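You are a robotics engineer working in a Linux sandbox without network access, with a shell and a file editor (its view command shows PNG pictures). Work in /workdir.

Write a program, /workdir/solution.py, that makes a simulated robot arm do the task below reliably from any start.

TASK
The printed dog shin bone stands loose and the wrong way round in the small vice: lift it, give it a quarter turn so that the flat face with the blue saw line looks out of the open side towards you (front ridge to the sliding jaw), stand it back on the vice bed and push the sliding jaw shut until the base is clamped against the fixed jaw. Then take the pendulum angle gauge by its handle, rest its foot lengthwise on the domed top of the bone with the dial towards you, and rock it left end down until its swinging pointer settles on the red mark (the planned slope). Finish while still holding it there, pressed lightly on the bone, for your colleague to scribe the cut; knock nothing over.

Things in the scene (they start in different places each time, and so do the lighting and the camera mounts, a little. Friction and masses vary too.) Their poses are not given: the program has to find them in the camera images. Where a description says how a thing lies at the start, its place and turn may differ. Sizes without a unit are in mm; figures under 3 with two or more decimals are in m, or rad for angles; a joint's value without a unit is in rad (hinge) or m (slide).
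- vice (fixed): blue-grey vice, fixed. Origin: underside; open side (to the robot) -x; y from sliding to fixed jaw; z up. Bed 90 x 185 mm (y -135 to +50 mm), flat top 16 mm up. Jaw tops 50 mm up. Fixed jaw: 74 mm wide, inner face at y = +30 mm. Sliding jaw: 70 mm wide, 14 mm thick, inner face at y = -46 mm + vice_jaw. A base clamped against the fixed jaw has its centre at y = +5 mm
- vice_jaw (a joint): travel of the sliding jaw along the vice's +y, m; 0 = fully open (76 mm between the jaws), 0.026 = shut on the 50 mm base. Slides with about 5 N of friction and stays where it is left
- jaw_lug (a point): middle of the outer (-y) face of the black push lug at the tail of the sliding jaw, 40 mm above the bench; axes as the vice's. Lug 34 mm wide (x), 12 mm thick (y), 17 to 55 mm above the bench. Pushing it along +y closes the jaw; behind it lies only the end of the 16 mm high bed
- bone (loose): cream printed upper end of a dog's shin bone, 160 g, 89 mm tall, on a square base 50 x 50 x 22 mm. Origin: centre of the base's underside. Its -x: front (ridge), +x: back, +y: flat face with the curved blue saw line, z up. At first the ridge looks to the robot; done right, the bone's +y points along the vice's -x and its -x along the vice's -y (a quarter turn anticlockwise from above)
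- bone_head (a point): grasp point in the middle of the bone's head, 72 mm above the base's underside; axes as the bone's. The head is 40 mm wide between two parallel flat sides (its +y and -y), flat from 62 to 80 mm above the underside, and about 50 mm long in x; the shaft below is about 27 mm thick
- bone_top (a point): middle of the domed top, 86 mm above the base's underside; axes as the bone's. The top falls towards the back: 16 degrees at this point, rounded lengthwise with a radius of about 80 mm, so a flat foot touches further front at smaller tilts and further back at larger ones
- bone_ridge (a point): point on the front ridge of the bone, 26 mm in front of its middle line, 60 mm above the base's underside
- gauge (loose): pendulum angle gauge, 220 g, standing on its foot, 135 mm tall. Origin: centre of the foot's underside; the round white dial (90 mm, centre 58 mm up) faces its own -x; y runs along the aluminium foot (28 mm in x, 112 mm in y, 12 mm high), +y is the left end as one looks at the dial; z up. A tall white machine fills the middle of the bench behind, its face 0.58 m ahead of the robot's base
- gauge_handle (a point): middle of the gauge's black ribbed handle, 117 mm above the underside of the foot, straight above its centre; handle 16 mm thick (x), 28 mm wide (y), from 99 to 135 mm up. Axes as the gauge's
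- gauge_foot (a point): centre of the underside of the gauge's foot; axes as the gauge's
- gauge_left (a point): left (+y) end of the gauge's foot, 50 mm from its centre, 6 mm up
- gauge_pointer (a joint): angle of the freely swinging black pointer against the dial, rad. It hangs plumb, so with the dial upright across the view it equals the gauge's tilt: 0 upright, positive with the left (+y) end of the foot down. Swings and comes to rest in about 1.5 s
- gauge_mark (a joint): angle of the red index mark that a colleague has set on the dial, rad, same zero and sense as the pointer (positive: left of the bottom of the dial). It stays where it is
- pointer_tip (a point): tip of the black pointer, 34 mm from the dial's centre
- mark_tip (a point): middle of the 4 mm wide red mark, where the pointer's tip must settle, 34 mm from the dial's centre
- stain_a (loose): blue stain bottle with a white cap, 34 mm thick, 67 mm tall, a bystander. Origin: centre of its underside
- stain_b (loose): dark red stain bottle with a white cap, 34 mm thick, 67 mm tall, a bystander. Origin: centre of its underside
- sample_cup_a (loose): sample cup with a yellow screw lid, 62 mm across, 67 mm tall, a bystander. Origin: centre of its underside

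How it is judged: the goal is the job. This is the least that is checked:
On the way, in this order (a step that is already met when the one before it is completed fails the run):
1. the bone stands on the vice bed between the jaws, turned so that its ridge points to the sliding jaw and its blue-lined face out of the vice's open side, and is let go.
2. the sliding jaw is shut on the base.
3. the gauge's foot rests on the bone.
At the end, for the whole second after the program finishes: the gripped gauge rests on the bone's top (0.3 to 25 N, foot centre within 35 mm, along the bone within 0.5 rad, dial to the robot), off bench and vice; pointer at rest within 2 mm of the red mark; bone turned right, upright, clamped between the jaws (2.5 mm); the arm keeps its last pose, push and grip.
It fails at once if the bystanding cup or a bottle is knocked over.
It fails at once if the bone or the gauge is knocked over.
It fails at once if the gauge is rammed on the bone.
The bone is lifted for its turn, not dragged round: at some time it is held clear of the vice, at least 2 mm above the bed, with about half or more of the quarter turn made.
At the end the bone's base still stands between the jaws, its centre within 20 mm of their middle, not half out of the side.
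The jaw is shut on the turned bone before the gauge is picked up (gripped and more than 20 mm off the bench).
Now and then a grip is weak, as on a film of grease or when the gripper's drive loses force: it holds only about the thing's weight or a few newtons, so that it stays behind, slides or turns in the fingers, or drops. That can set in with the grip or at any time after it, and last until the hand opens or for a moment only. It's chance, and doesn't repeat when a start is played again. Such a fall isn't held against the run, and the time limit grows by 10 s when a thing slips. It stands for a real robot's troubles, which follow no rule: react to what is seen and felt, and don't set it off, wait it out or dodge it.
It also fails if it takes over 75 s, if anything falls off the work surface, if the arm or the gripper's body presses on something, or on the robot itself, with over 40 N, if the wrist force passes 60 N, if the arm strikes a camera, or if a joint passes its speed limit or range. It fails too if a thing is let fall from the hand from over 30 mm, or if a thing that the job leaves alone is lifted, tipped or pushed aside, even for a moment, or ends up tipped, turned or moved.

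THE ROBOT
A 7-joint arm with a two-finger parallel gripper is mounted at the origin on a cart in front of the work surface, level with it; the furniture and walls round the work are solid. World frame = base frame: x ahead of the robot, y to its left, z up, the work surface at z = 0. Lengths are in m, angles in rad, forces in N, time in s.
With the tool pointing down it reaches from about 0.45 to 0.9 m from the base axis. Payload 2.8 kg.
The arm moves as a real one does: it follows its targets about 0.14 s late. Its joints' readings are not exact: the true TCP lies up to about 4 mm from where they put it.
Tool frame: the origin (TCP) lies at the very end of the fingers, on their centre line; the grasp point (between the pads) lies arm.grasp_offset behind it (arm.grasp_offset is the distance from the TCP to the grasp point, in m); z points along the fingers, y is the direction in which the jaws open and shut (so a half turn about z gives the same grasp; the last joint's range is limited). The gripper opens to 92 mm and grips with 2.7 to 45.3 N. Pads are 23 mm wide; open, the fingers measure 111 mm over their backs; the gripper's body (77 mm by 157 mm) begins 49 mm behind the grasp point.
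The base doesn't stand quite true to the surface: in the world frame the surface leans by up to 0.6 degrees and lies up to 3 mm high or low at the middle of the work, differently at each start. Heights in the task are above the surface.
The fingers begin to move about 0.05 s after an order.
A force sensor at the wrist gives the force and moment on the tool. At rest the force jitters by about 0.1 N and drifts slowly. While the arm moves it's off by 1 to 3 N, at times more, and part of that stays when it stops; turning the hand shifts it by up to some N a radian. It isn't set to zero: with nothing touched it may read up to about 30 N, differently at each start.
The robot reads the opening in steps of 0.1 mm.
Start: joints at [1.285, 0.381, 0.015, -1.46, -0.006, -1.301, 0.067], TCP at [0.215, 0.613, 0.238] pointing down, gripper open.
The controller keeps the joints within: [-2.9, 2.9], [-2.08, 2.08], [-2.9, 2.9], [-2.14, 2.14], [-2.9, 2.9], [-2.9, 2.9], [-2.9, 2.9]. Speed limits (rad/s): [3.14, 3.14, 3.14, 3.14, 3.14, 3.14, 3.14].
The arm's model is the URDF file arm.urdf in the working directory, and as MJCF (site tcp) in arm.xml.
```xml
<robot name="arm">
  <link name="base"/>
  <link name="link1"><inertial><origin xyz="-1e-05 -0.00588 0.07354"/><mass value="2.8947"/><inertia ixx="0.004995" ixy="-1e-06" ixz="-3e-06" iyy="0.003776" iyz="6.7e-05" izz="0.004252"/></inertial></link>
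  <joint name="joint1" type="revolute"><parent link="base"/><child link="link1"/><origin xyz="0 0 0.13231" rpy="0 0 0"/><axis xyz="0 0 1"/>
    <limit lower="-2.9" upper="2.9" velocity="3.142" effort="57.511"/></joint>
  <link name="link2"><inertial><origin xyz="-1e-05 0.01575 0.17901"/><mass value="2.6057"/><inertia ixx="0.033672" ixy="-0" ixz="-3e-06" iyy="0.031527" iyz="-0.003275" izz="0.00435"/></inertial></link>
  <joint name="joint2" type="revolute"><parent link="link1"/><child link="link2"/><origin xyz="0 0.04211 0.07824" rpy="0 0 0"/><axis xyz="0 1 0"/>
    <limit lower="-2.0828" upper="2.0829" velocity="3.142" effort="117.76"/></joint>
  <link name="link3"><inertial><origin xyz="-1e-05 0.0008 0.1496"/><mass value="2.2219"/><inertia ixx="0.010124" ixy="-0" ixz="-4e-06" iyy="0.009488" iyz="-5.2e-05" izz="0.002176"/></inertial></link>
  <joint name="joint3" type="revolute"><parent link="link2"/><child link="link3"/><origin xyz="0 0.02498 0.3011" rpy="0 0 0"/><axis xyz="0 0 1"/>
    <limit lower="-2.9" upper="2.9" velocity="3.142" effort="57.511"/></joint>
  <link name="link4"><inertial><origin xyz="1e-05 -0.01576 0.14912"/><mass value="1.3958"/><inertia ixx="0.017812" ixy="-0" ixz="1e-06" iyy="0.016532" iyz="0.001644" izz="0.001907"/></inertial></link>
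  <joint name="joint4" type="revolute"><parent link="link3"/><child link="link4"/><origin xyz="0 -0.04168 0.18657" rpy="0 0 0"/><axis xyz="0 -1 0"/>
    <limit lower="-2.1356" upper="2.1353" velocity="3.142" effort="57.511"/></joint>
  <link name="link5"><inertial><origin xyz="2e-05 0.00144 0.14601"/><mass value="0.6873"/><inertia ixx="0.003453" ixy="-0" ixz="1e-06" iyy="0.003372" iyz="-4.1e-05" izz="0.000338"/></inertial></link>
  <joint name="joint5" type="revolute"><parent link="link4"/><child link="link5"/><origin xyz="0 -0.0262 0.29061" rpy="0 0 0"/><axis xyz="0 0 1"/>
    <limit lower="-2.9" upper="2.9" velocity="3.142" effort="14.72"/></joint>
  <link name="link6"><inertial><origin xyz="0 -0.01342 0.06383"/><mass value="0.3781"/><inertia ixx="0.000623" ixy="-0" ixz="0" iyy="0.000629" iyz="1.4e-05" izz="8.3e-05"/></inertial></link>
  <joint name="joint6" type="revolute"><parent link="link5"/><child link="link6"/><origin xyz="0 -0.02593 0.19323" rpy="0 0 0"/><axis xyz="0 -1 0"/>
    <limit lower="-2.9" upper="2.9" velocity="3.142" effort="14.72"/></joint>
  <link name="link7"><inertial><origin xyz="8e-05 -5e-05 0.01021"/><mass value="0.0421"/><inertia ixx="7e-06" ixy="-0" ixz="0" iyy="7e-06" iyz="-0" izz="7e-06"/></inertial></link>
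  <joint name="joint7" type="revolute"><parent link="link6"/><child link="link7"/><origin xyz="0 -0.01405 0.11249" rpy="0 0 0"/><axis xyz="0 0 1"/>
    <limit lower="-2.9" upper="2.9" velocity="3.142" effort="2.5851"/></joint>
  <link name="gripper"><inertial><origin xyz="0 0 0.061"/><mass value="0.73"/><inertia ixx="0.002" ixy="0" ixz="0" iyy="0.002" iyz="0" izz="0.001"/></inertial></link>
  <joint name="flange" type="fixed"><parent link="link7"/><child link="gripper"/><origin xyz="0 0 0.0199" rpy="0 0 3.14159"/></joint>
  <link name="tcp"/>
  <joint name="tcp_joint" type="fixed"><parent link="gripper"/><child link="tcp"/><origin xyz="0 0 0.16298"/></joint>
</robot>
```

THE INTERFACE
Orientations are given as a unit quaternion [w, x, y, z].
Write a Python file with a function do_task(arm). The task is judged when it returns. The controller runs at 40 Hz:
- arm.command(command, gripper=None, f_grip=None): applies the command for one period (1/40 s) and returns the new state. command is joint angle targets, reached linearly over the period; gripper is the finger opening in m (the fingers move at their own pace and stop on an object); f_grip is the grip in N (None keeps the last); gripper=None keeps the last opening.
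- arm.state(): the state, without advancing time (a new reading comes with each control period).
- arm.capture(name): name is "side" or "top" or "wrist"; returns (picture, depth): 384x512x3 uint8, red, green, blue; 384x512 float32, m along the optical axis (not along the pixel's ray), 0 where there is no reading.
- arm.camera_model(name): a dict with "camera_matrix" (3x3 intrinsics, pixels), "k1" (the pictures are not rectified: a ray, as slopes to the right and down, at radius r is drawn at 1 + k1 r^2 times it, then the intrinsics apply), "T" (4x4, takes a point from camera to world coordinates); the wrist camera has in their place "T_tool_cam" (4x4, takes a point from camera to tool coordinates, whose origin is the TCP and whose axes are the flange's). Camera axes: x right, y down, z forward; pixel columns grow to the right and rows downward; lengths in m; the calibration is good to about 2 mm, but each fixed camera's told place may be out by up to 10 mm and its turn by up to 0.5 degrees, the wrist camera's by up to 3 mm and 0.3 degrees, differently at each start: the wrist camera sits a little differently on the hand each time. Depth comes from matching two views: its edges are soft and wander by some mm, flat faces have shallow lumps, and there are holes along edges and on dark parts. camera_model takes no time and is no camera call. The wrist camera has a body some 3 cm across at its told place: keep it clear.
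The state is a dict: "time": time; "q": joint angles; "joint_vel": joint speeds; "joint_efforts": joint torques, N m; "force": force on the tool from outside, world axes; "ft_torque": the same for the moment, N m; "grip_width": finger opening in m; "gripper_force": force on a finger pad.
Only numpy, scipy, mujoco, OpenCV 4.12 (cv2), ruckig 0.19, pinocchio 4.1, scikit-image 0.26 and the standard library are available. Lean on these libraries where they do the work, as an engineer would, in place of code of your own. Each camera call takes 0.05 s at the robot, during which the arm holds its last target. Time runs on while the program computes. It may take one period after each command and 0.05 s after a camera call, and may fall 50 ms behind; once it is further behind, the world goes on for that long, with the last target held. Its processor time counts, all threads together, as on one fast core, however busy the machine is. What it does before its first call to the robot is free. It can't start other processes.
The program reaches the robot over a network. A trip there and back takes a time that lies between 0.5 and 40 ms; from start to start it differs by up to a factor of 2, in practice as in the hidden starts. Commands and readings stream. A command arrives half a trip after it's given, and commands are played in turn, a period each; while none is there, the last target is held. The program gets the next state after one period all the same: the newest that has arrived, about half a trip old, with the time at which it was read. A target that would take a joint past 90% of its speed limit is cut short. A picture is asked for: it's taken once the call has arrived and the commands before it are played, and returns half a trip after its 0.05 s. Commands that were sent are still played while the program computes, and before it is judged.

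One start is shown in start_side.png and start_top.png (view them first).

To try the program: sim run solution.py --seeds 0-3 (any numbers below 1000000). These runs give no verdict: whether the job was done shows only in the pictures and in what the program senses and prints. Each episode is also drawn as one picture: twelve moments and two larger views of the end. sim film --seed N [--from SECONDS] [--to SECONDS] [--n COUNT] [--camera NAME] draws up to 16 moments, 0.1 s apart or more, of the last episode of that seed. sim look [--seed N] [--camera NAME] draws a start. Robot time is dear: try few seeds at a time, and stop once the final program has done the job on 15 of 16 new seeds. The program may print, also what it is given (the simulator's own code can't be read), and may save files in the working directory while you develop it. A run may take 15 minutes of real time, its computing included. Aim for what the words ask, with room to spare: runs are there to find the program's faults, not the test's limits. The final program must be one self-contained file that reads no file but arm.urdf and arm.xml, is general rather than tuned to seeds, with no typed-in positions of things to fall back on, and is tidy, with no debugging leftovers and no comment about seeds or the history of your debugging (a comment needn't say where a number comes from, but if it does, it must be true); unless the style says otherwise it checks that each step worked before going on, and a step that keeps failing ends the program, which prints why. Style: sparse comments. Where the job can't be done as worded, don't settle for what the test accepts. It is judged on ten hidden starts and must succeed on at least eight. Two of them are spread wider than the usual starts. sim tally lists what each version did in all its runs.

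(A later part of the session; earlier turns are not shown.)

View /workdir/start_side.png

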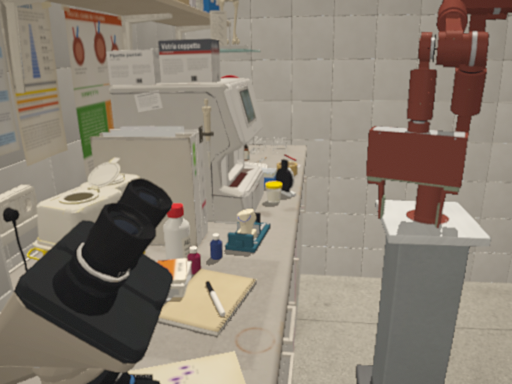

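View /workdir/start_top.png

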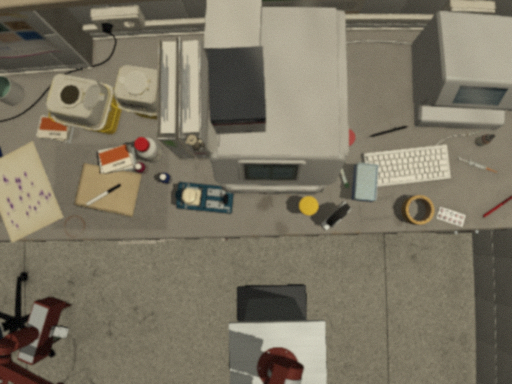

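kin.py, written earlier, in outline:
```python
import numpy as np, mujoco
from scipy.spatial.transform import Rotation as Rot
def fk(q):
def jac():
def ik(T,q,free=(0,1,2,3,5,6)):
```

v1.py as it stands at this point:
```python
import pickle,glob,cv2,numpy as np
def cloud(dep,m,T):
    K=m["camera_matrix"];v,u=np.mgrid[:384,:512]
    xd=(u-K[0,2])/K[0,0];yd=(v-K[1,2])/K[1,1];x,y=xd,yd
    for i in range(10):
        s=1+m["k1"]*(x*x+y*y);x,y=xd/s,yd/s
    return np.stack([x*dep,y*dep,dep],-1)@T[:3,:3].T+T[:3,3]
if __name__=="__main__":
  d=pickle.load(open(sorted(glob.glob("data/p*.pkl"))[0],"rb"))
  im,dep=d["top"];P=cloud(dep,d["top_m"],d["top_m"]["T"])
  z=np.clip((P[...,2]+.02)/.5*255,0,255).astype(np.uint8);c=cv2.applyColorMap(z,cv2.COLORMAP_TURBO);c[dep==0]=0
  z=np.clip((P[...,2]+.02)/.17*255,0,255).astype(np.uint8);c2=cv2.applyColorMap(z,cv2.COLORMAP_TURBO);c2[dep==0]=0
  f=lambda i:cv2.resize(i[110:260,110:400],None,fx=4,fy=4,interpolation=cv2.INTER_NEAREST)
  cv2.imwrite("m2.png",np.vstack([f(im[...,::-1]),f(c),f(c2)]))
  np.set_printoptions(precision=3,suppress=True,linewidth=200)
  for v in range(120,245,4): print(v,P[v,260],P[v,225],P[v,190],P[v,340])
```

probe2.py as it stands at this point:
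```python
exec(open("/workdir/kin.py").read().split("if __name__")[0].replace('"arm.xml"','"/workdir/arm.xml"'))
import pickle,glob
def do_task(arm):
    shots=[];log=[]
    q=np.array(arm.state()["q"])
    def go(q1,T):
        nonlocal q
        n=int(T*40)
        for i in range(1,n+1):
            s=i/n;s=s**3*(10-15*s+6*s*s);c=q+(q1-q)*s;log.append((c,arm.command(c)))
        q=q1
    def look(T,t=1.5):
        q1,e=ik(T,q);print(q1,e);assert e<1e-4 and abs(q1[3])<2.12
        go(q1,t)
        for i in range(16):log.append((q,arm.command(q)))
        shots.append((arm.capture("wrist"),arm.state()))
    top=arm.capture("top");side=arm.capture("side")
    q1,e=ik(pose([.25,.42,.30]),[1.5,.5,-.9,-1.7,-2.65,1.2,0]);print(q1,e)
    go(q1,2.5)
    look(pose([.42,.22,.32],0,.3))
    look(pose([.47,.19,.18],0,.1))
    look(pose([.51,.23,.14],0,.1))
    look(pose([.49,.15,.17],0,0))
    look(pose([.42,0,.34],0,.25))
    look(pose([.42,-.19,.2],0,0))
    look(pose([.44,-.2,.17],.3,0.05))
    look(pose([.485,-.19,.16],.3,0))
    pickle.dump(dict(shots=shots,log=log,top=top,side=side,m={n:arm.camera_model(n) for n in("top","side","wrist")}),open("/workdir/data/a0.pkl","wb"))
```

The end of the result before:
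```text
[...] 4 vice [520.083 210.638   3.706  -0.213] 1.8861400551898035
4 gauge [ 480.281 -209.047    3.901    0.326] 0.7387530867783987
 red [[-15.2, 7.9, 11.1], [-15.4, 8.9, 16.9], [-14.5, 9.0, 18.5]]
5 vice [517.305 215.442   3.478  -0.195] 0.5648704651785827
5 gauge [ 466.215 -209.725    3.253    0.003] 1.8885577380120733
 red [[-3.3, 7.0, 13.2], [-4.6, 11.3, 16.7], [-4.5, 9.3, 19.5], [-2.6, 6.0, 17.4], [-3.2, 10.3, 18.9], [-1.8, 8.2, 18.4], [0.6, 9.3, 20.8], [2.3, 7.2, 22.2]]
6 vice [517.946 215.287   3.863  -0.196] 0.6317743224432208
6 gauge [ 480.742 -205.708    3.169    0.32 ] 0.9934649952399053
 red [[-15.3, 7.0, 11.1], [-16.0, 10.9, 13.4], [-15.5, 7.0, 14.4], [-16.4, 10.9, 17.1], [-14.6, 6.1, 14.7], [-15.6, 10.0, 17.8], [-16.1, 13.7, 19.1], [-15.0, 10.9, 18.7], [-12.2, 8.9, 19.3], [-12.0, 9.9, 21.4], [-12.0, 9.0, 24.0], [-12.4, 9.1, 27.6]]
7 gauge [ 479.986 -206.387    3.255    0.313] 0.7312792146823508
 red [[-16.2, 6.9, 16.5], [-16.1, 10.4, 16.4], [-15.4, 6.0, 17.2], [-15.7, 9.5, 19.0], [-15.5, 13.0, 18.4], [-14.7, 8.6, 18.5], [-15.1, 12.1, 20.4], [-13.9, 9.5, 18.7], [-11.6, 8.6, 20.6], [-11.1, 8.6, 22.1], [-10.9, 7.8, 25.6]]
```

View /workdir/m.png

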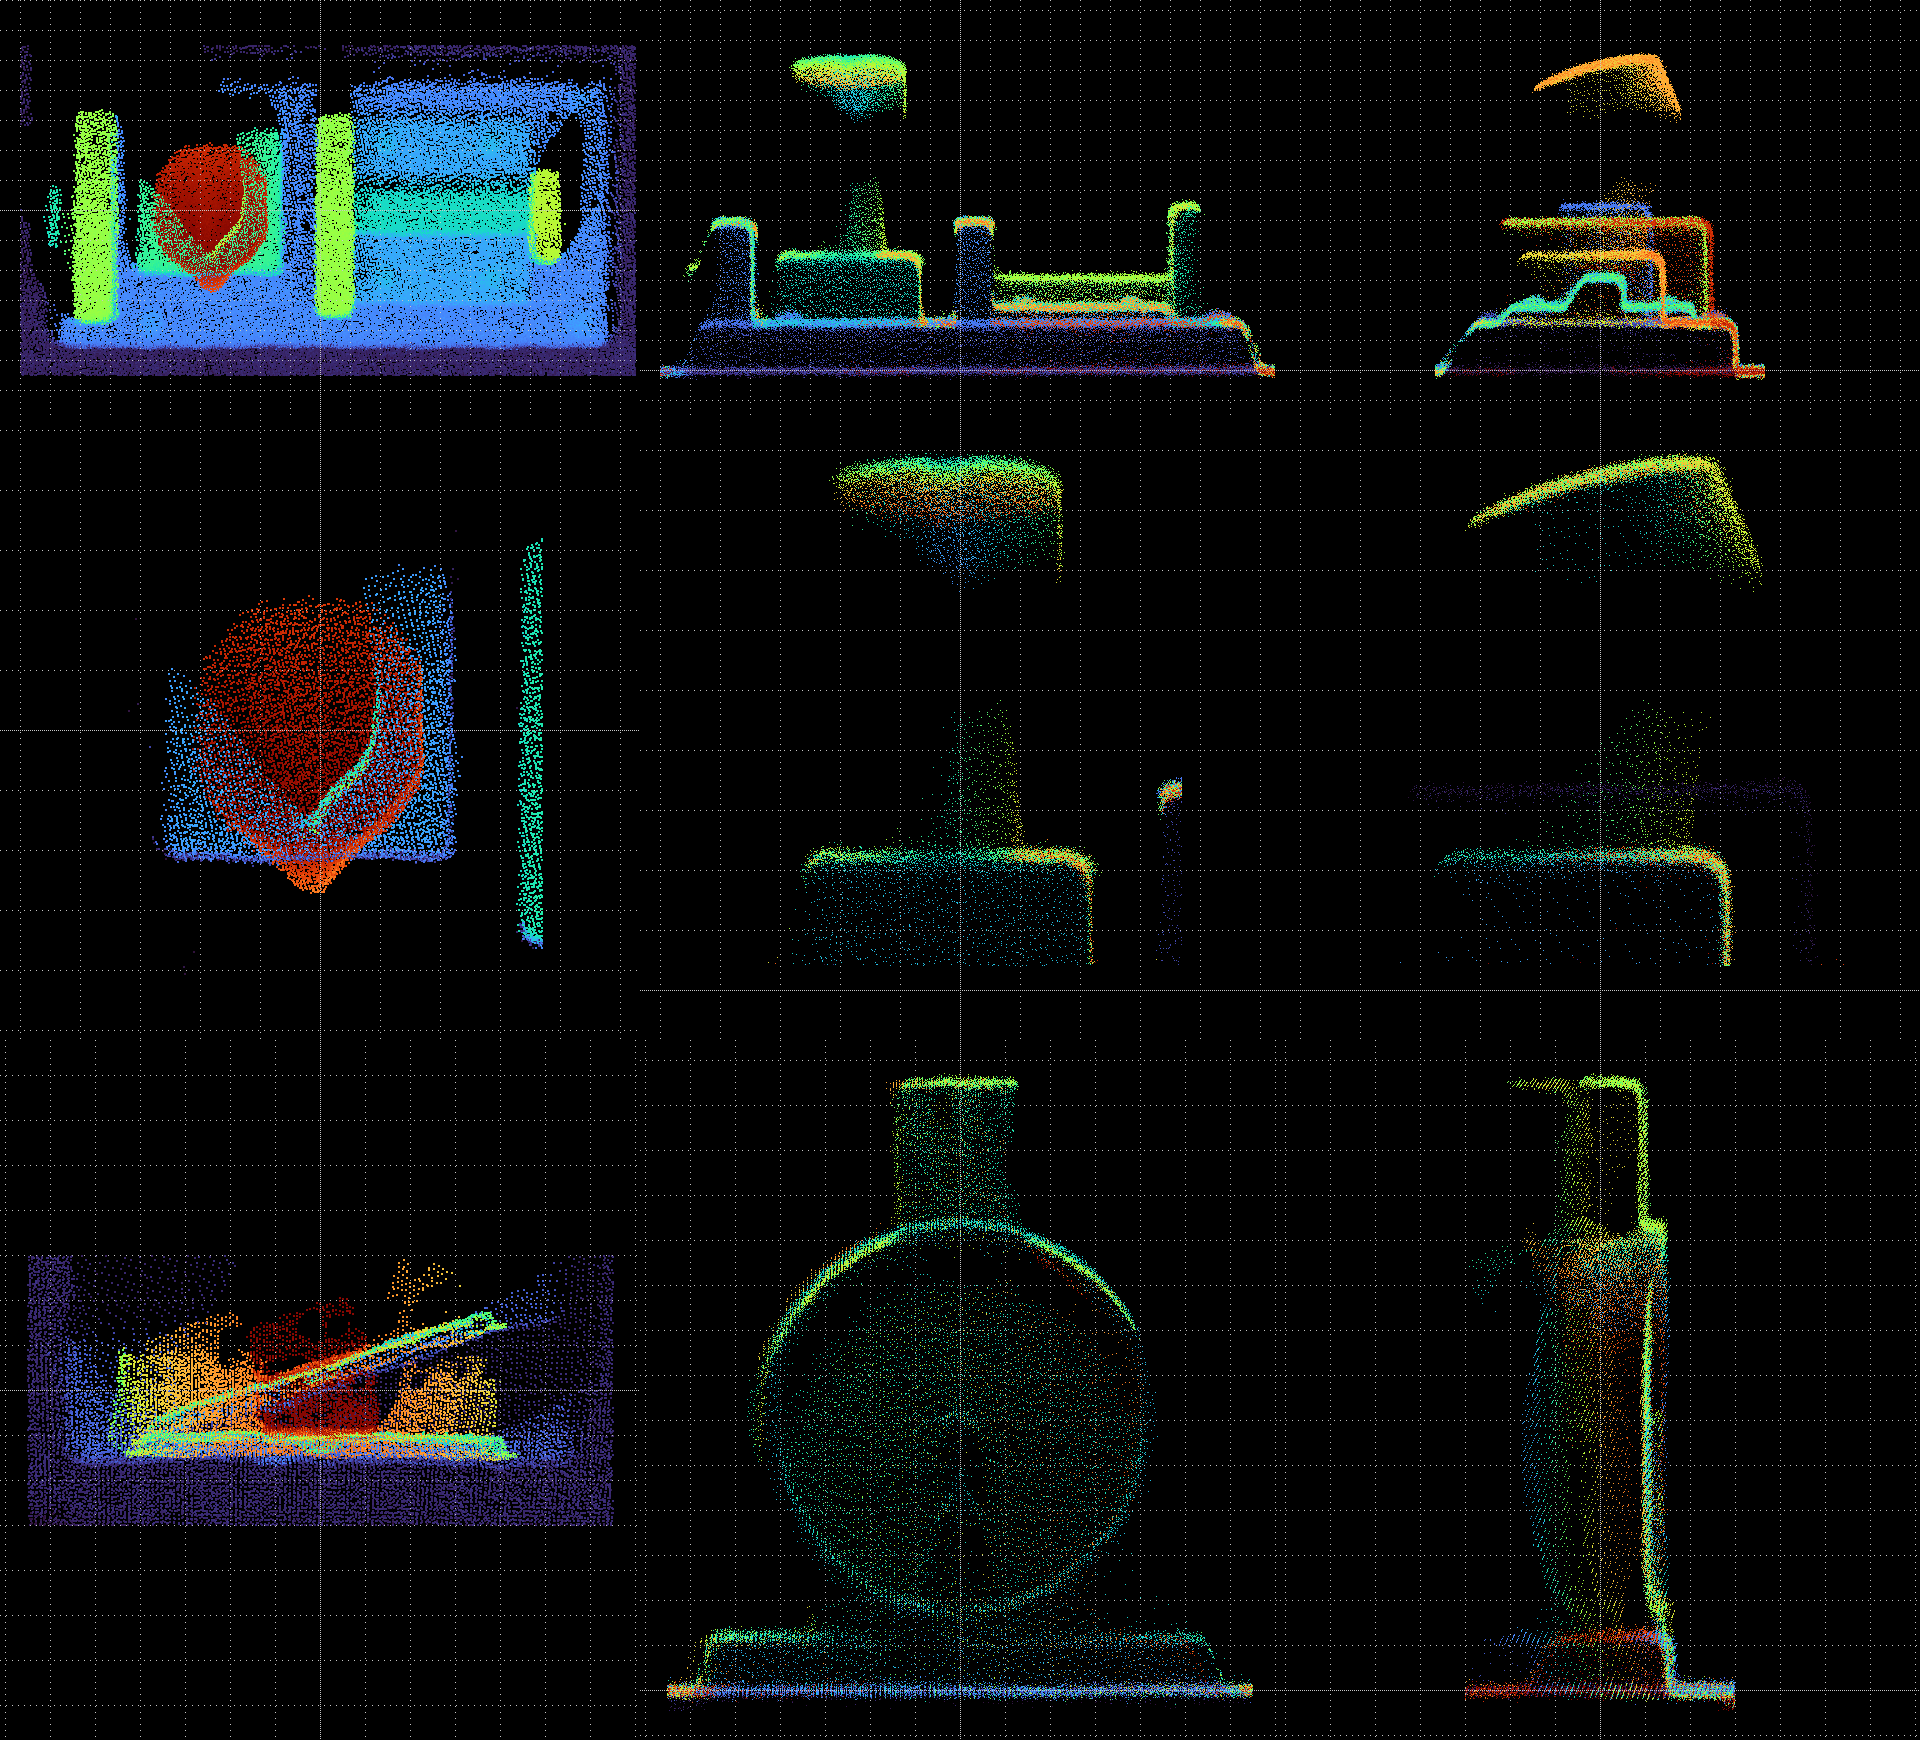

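```bash
cd /workdir; cat > v7.py <<'E'
exec(open("v6.py").read().split("def vice")[0])
def ext(a,b): q=np.c_[a,b];return np.linalg.norm(np.maximum(q,0),axis=1)+np.minimum(q.max(1),0)
def gauge(p,w):
    r=np.hypot(p[:,1],p[:,2]-58)
    body=np.maximum(ext(np.maximum(w[0]-p[:,0],p[:,0]-w[4]),r-w[2]),-ext(p[:,0]-w[1],r-w[3]))
    return np.min([box(p,A([-14,-56,-5]),A([14,56,12])),box(p,A([-8,-14,90]),A([8,14,135])),body,p[:,2]],0)
def vice(p,j,w):
    q=p-[0,j,0]
    return np.min([box(p,A([-45,-135,-5]),A([45,50,16])),box(p,A([-37,30,0]),A([37,w[0],50])),box(q,A([-35,-60,0]),A([35,-46,50])),box(q,A([-17,w[1],17]),A([17,w[1]+12,55])),box(q,A([-w[2],-120,0]),A([w[2],-55,w[3]])),box(q,A([-w[4],-120,0]),A([w[4],-55,w[5]])),p[:,2]],0)
out=[]
for i in range(8):
  P,c=C[i]
  if i<4:
    x0=A([523,212,5,-.2]);p=loc(P,x0);k=np.all((p>[-55,-145,-5])&(p<[55,60,60]),1)&~((p[:,1]>-33)&(p[:,1]<25)&(p[:,2]>19))
    r=least_squares(lambda x:vice(loc(P[k],x),x[4],x[5:]),[*x0,8,44,-130,7,31,30,21],loss="cauchy",f_scale=1.,x_scale=[1,1,1,.02]+[1]*7);print(i,r.x,np.median(abs(r.fun)))
  else:
    x0=A([480,-207,4,.31]);p=loc(P,x0);k=np.all((p>[-30,-65,-5])&(p<[30,65,150]),1)
    r=least_squares(lambda x:gauge(loc(P[k],x),x[4:]),[*x0,-13,-10,45,40,12],loss="cauchy",f_scale=1.,x_scale=[1,1,1,.02]+[1]*5);print(i,r.x,np.median(abs(r.fun)))
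    if i>4:
      (im,dep),s=d["shots"][i];T=np.linalg.inv(fk(s["q"])@m["T_tool_cam"]);row=[]
      for xp in (-10,-12,-14):
        y,z=np.meshgrid(np.arange(30,-30,-.1),np.arange(70,5,-.1));W=np.c_[np.full(y.size,xp),y.ravel(),z.ravel()]@Rot.from_euler("z",r.x[3]).as_matrix().T+r.x[:3]
        uv=cv2.projectPoints(W/1000@T[:3,:3].T+T[:3,3],np.zeros(3),np.zeros(3),m["camera_matrix"],A([m["k1"],0,0,0]))[0].reshape(*y.shape,2).astype(np.float32)
        o=cv2.remap(np.ascontiguousarray(im[...,::-1]),uv[...,0],uv[...,1],cv2.INTER_CUBIC);o=cv2.convertScaleAbs(o,alpha=1.6)
        o[20::100,::4]=(0,255,0);o[::4,::100]=(0,255,0);cv2.circle(o,(300,120),340,(255,0,0));row.append(o)
      out.append(np.hstack(row))
cv2.imwrite("m.png",np.vstack(out))
E
python v7.py
```

View /workdir/m.png

```text
0 [ 522.104  210.139    5.214   -0.209   11.831   50.493 -133.237    8.039   31.291   31.07    21.831] 0.6052654089237453
1 [ 522.644  212.157    5.235   -0.206   10.952   41.791 -132.3      8.078   30.873   31.223   21.39 ] 0.48963200833191856
2 [ 523.114  211.996    5.629   -0.207    9.085   43.645 -130.138    7.808   30.966   31.29    21.453] 0.4844509765649594
3 [ 522.217  211.953    4.974   -0.207   10.387   42.601 -131.436    7.541   30.978   31.072   21.412] 0.5032567058374013
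4 [ 479.628 -209.696    4.014    0.312  -11.999   -9.432   45.45    40.039   12.   ] 0.638872186894714
5 [ 479.835 -206.798    2.943    0.31   -12.415   -8.919   45.429   40.375   12.   ] 0.4257181204970406
6 [ 478.989 -206.422    2.995    0.313  -12.506   -8.899   45.355   40.143   12.   ] 0.40318455724019664
7 [ 479.123 -206.737    3.163    0.306  -12.792   -9.108   45.186   40.153   12.   ] 0.4113376047920685
```

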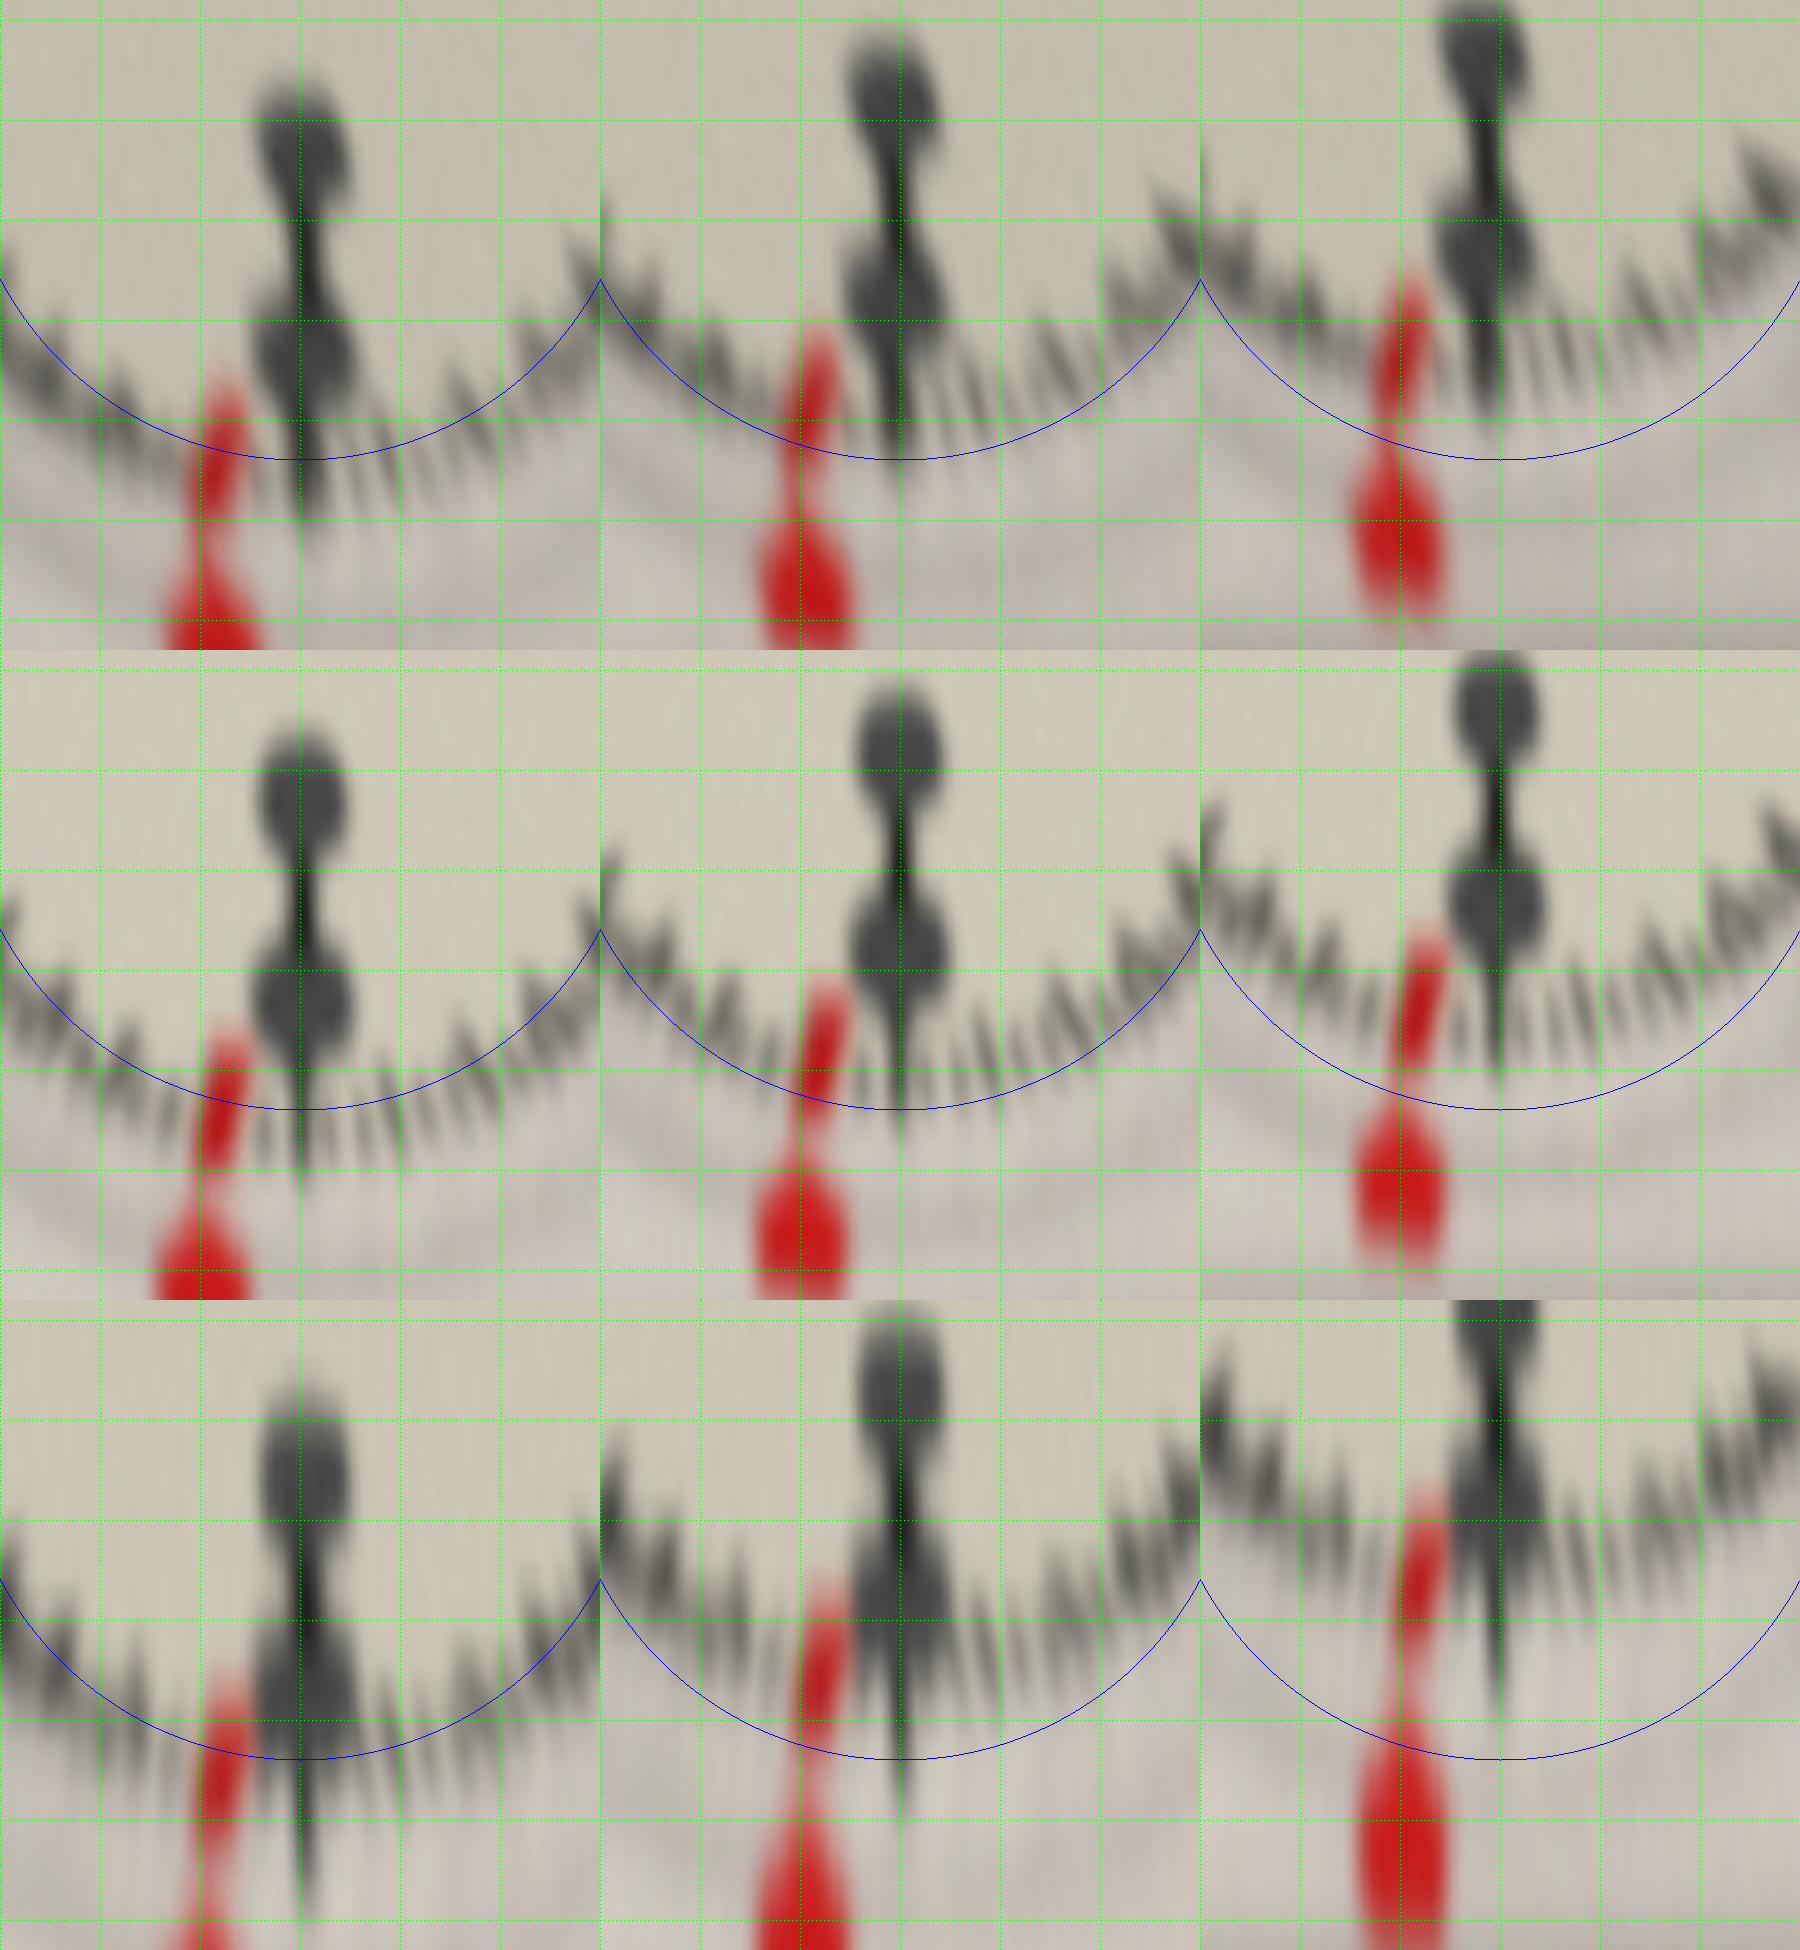

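```bash
cd /workdir; python - <<'E'
s=open("probe2.py").read()
a=s.index("    q1,e=ik(pose([.25");b=s.index("    pickle.dump")
s=s[:a]+'''    sides=[]
    q1,e=ik(pose([.24,.80,.27],-1.57),q,(0,1,3,4,5,6));print(q1,e)
    for dq,w in ((0,.092),(1.57,.026),(2.7,.026)):
        arm.command(q,gripper=w)
        go(q1+np.r_[[0]*6,dq],1.3)
        for i in range(12):arm.command(q)
        sides.append((arm.capture("side"),arm.state()))
    arm.command(q,gripper=.092)
    q1,e=ik(pose([.25,.42,.30]),[1.5,.5,-.9,-1.7,-2.65,1.2,0]);print(q1,e)
    go(q1,2.5)
    look(pose([.44,.16,.36],0,.4),1.3)
    look(pose([.49,.15,.17],0,.15),1.3)
    look(pose([.45,-.25,.18],0,.15),1.6)
'''+s[b:].replace("a0","a2").replace("dict(","dict(sides=sides,")
open("probe3.py","w").write(s)
E
sim run probe3.py --seeds 2
cat > v8.py <<'E'
from kin import *
from v1 import cloud
import pickle,cv2
d=pickle.load(open("data/a2.pkl","rb"));m=d["m"]["side"];o=[]
for (im,dep),s in d["sides"]:
    T=np.linalg.inv(m["T"])@fk(s["q"]);im=cv2.resize(im[...,::-1],None,fx=3,fy=3,interpolation=cv2.INTER_CUBIC);im=cv2.convertScaleAbs(im,alpha=1.5)
    def pr(p): return (cv2.projectPoints(np.array(p,float)/1000@T[:3,:3].T+T[:3,3],np.zeros(3),np.zeros(3),m["camera_matrix"],np.array([m["k1"],0,0,0]))[0][:,0]*3+1).astype(int)
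    for p in pr([[x,0,z] for x in range(-80,81,20) for z in range(-180,1,20)] if len(o) else [[0,x,z] for x in range(-80,81,20) for z in range(-180,1,20)]): cv2.circle(im,tuple(p),2,(0,255,0),-1)
    c=pr([[0,0,-90]])[0];o.append(cv2.getRectSubPix(im,(620,700),(float(c[0]),float(c[1]))))
m=d["m"]["wrist"]
w=np.hstack([cv2.resize(s[0][0][...,::-1],(620,465)) for s in d["shots"]])
cv2.imwrite("m.png",np.vstack([np.hstack(o),w]))
E
python v8.py
```

View /workdir/m.png

```text
seed 2: ran (14.67 s)
  peaks (forces smoothed over 0.04 s; joint_speed as a share of its limit): {'wrist_N': 2.08, 'joint_speed': 0.78}
  printed:
    [ 1.321  0.799  0.018 -0.739 -0.013 -1.603 -0.238] 3.79535702865752e-09
    [ 2.049  0.492 -1.41  -1.665 -2.65   1.412  0.576] 1.5849894158290323e-08
    [ 1.991  0.515 -1.93  -1.848 -2.65   1.099 -0.027] 2.1893053931426896e-08
    [ 1.248  0.453 -1.184 -1.897 -2.65   0.961 -0.131] 8.702364828749865e-09
    [ 0.281  0.364 -1.044 -1.88  -2.65   1.009 -0.968] 2.1285299356410547e-09
seed 2 drawn, picture: /workdir/pics/film_4_2.png
1 run
```

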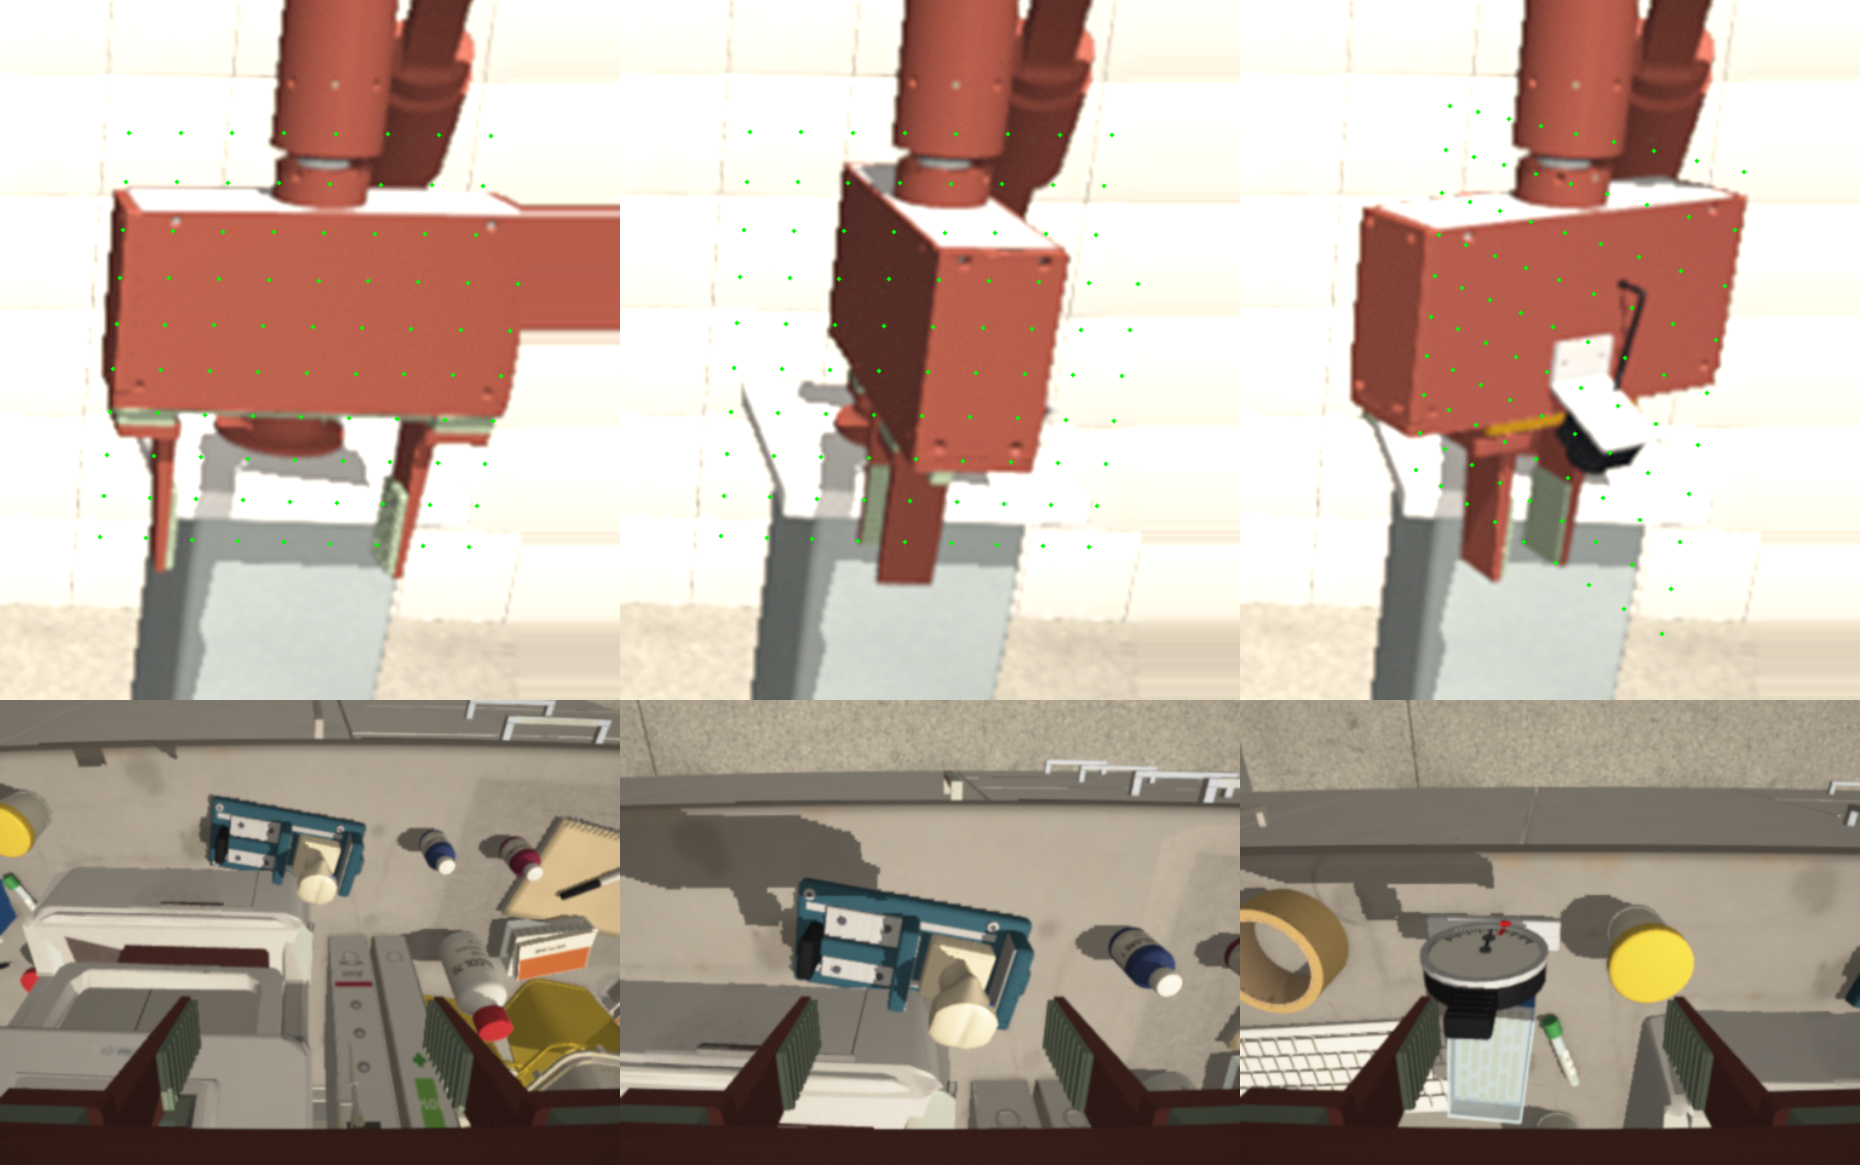

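```bash
cd /workdir; cat > v9.py <<'E'
exec(open("v7.py").read().split("out=[]")[0])
d2=pickle.load(open("data/a2.pkl","rb"));ms=d2["m"]["side"]
im=np.zeros((700,1800,3),np.uint8)
for ((_,dep),s),c in zip(d2["sides"],((255,255,255),(0,200,255),(255,120,0))):
    G=cloud(dep,ms,np.linalg.inv(fk(s["q"]))@ms["T"])[good(dep,.025)]*1000;G=G[(abs(G[:,0])<90)&(abs(G[:,1])<100)&(G[:,2]<15)&(G[:,2]>-170)]
    r=least_squares(lambda x:box(G-x[:3],A([-20,-78.5,-160]),A([20,78.5,-80])),[0,0,0],loss="cauchy");print(r.x);G=G-r.x
    for p in G:
        cv2.circle(im,(int(300+p[1]*3),int(630+p[2]*3)),1,c);cv2.circle(im,(int(900+p[0]*3),int(630+p[2]*3)),1,c);cv2.circle(im,(int(1500+p[0]*3),int(330+p[1]*3)),1,c)
for k in range(0,700,30): im[k,::4]=(0,255,0)
for k in range(0,1800,30): im[::4,k]=(0,255,0)
cv2.imwrite("m.png",im)
# fingers
import glob
L=[(pickle.load(open(f,"rb"))["wrist"][1],pickle.load(open(f,"rb"))["s"]) for f in sorted(glob.glob("data/p*"))]+[(s[0][1],s[1]) for s in d["shots"][:3]+d2["shots"]]
for dep,s in L:
    G=cloud(dep,m,m["T_tool_cam"])[good(dep,.04)]*1000;a=G[(abs(G[:,0])<7)&(G[:,2]>-35)&(G[:,2]<-8)&(abs(G[:,1])<55)]
    b=G[(abs(G[:,1])<30)&(G[:,2]<-85)&(G[:,0]>0)&(G[:,0]<30)];f=G[(abs(G[:,1])>50)&(abs(G[:,1])<54)&(G[:,2]>-55)&(G[:,2]<-10)]
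    l=G[(abs(G[:,0])<7)&(G[:,2]>-48)&(G[:,2]<-34)];y0=(np.median(a[a[:,1]>0,1])+np.median(a[a[:,1]<0,1]))/2;l=l[abs(abs(l[:,1]-y0)-47.3)<.7]
    print(s["grip_width"],np.array([y0,np.median(a[a[:,1]>0,1])-y0,np.median(b[:,0]),np.median(f[:,0]),np.median(l[:,2])]))
# bone
def bone(p,w):
    x,y,z=p[:,0],abs(p[:,1]),p[:,2]
    head=np.max([np.hypot(x+22.05,z-9.1)-80,y-20,(np.hypot((x-w[0])/w[1],y/w[2])-1)*23,58-z],0)
    ridge=np.max([(-x-w[3]+w[4]*(z-70)+w[5]*y)/np.hypot(1,w[5]),x,z-88,55-z,y-18],0)
    shaft=np.max([(-x-w[6]+w[7]*y)/np.hypot(1,w[7]),y-w[8],x-12,z-60],0)
    return np.min([box(p,A([-25,-25,0]),A([25,25,22])),head,ridge,shaft],0)
C2=[]
for (im,dep),s in d2["shots"][:2]:
    P=cloud(dep,m,fk(s["q"])@m["T_tool_cam"]);Pt=cloud(dep,m,m["T_tool_cam"]);C2.append((P[good(dep,.04)&(Pt[...,2]>.004)]*1000,0))
pb=[]
for (P,c),x0 in [(c,[523,212,5,-.2]) for c in C[:4]]+[(c,[553,180,2,-.17]) for c in C2]:
    w=[44,-131,8,31,31,21.4];x0=A(x0,float)
    for it in range(2):
      p=loc(P,x0);k=np.all((p>[-55,-145,-5])&(p<[55,60,60]),1)&~((p[:,1]>-33)&(p[:,1]<25)&(p[:,2]>19))
      r=least_squares(lambda x:vice(loc(P[k],x),x[4],w),[*x0,8],loss="cauchy",x_scale=[1,1,1,.02,1]);x0=r.x[:4]
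    print("vice",r.x);p=loc(P,x0);k=(vice(p,r.x[4],w)>3)&(abs(p[:,0])<40)&(abs(p[:,1]+5)<35)&(p[:,2]<115);p=p[k]
    r=least_squares(lambda x:bone(loc(p,x),x[4:]),[0,-4,16,0,-1,23,23,30,.35,1,20,1,13],loss="cauchy",x_scale=[1,1,1,.02,1,1,1,1,.1,.1,1,.1,1]);print("   bone",r.x,np.median(abs(r.fun)),len(p));pb.append(loc(p,r.x))
cv2.imwrite("m2.png",np.hstack(views(np.vstack(pb),0,6,600,620))) if 0 else 0
E
python v9.py
```

View /workdir/m.png

```text
[5.572 4.37  5.88 ]
[ 6.921 -3.396  5.624]
[-3.079 -6.035  5.551]
0.091625 [  1.041  45.828  20.149   9.638 -41.244]
0.091625 [ -1.975  45.695  20.595   9.198 -40.836]
0.091625 [  1.039  45.863  20.134   9.704 -41.197]
0.091625 [  1.036  45.77   20.125   9.707 -41.283]
0.091625 [  1.035  45.853  20.133   9.679 -41.129]
0.091625 [  0.484  45.652  19.649   9.421 -40.521]
0.091625 [  0.424  45.659  19.637   9.401 -40.599]
0.091625 [  0.428  45.678  19.664   9.446 -40.515]
vice [522.123 210.173   5.309  -0.209   9.611]
   bone [ 3.849 -0.749 15.889  0.028  6.889  9.155 17.017 30.278  0.265  0.606 21.286  1.21  14.861] 0.5967164923537291 1608
vice [522.635 212.147   5.216  -0.206  10.037]
   bone [ 4.206e+00 -6.826e-01  1.650e+01  2.034e-02 -1.834e+10 -1.834e+10  1.037e+10 -3.679e+02 -2.205e+01  9.161e-01  2.079e+01  1.095e+00  1.337e+01] 5.61835371948316e-07 3726
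vice [523.107 211.96    5.635  -0.206   9.783]
   bone [      4.113      -1.512      16.497      -0.007 4869573.531 4869585.794   -7408.754     -97.493      -6.395       1.494      20.544       1.167      13.799] 7.166856322127213e-05 5315
vice [522.261 211.944   4.977  -0.207  10.277]
   bone [ 3.812 -0.848 15.544 -0.006 -2.061 22.149 21.226 32.88   0.471  0.866 20.946  1.176 12.733] 0.5329224169277609 3987
vice [550.997 176.652   1.935  -0.185   6.357]
   bone [     2.528     -4.151     16.905     -0.06  104338.16  104351.141   1182.92      93.84       6.881    115.08      20.75       1.121     13.597] 0.33553985308167533 1954
vice [552.435 176.995   1.481  -0.19    7.397]
   bone [        2.382        -8.476        16.861        -0.041 -39835081.309 -39835068.113     -9423.258 -41617299.963   6137890.396  29394866.474        18.522         1.65          8.321] 0.3561108094522716 5389
```

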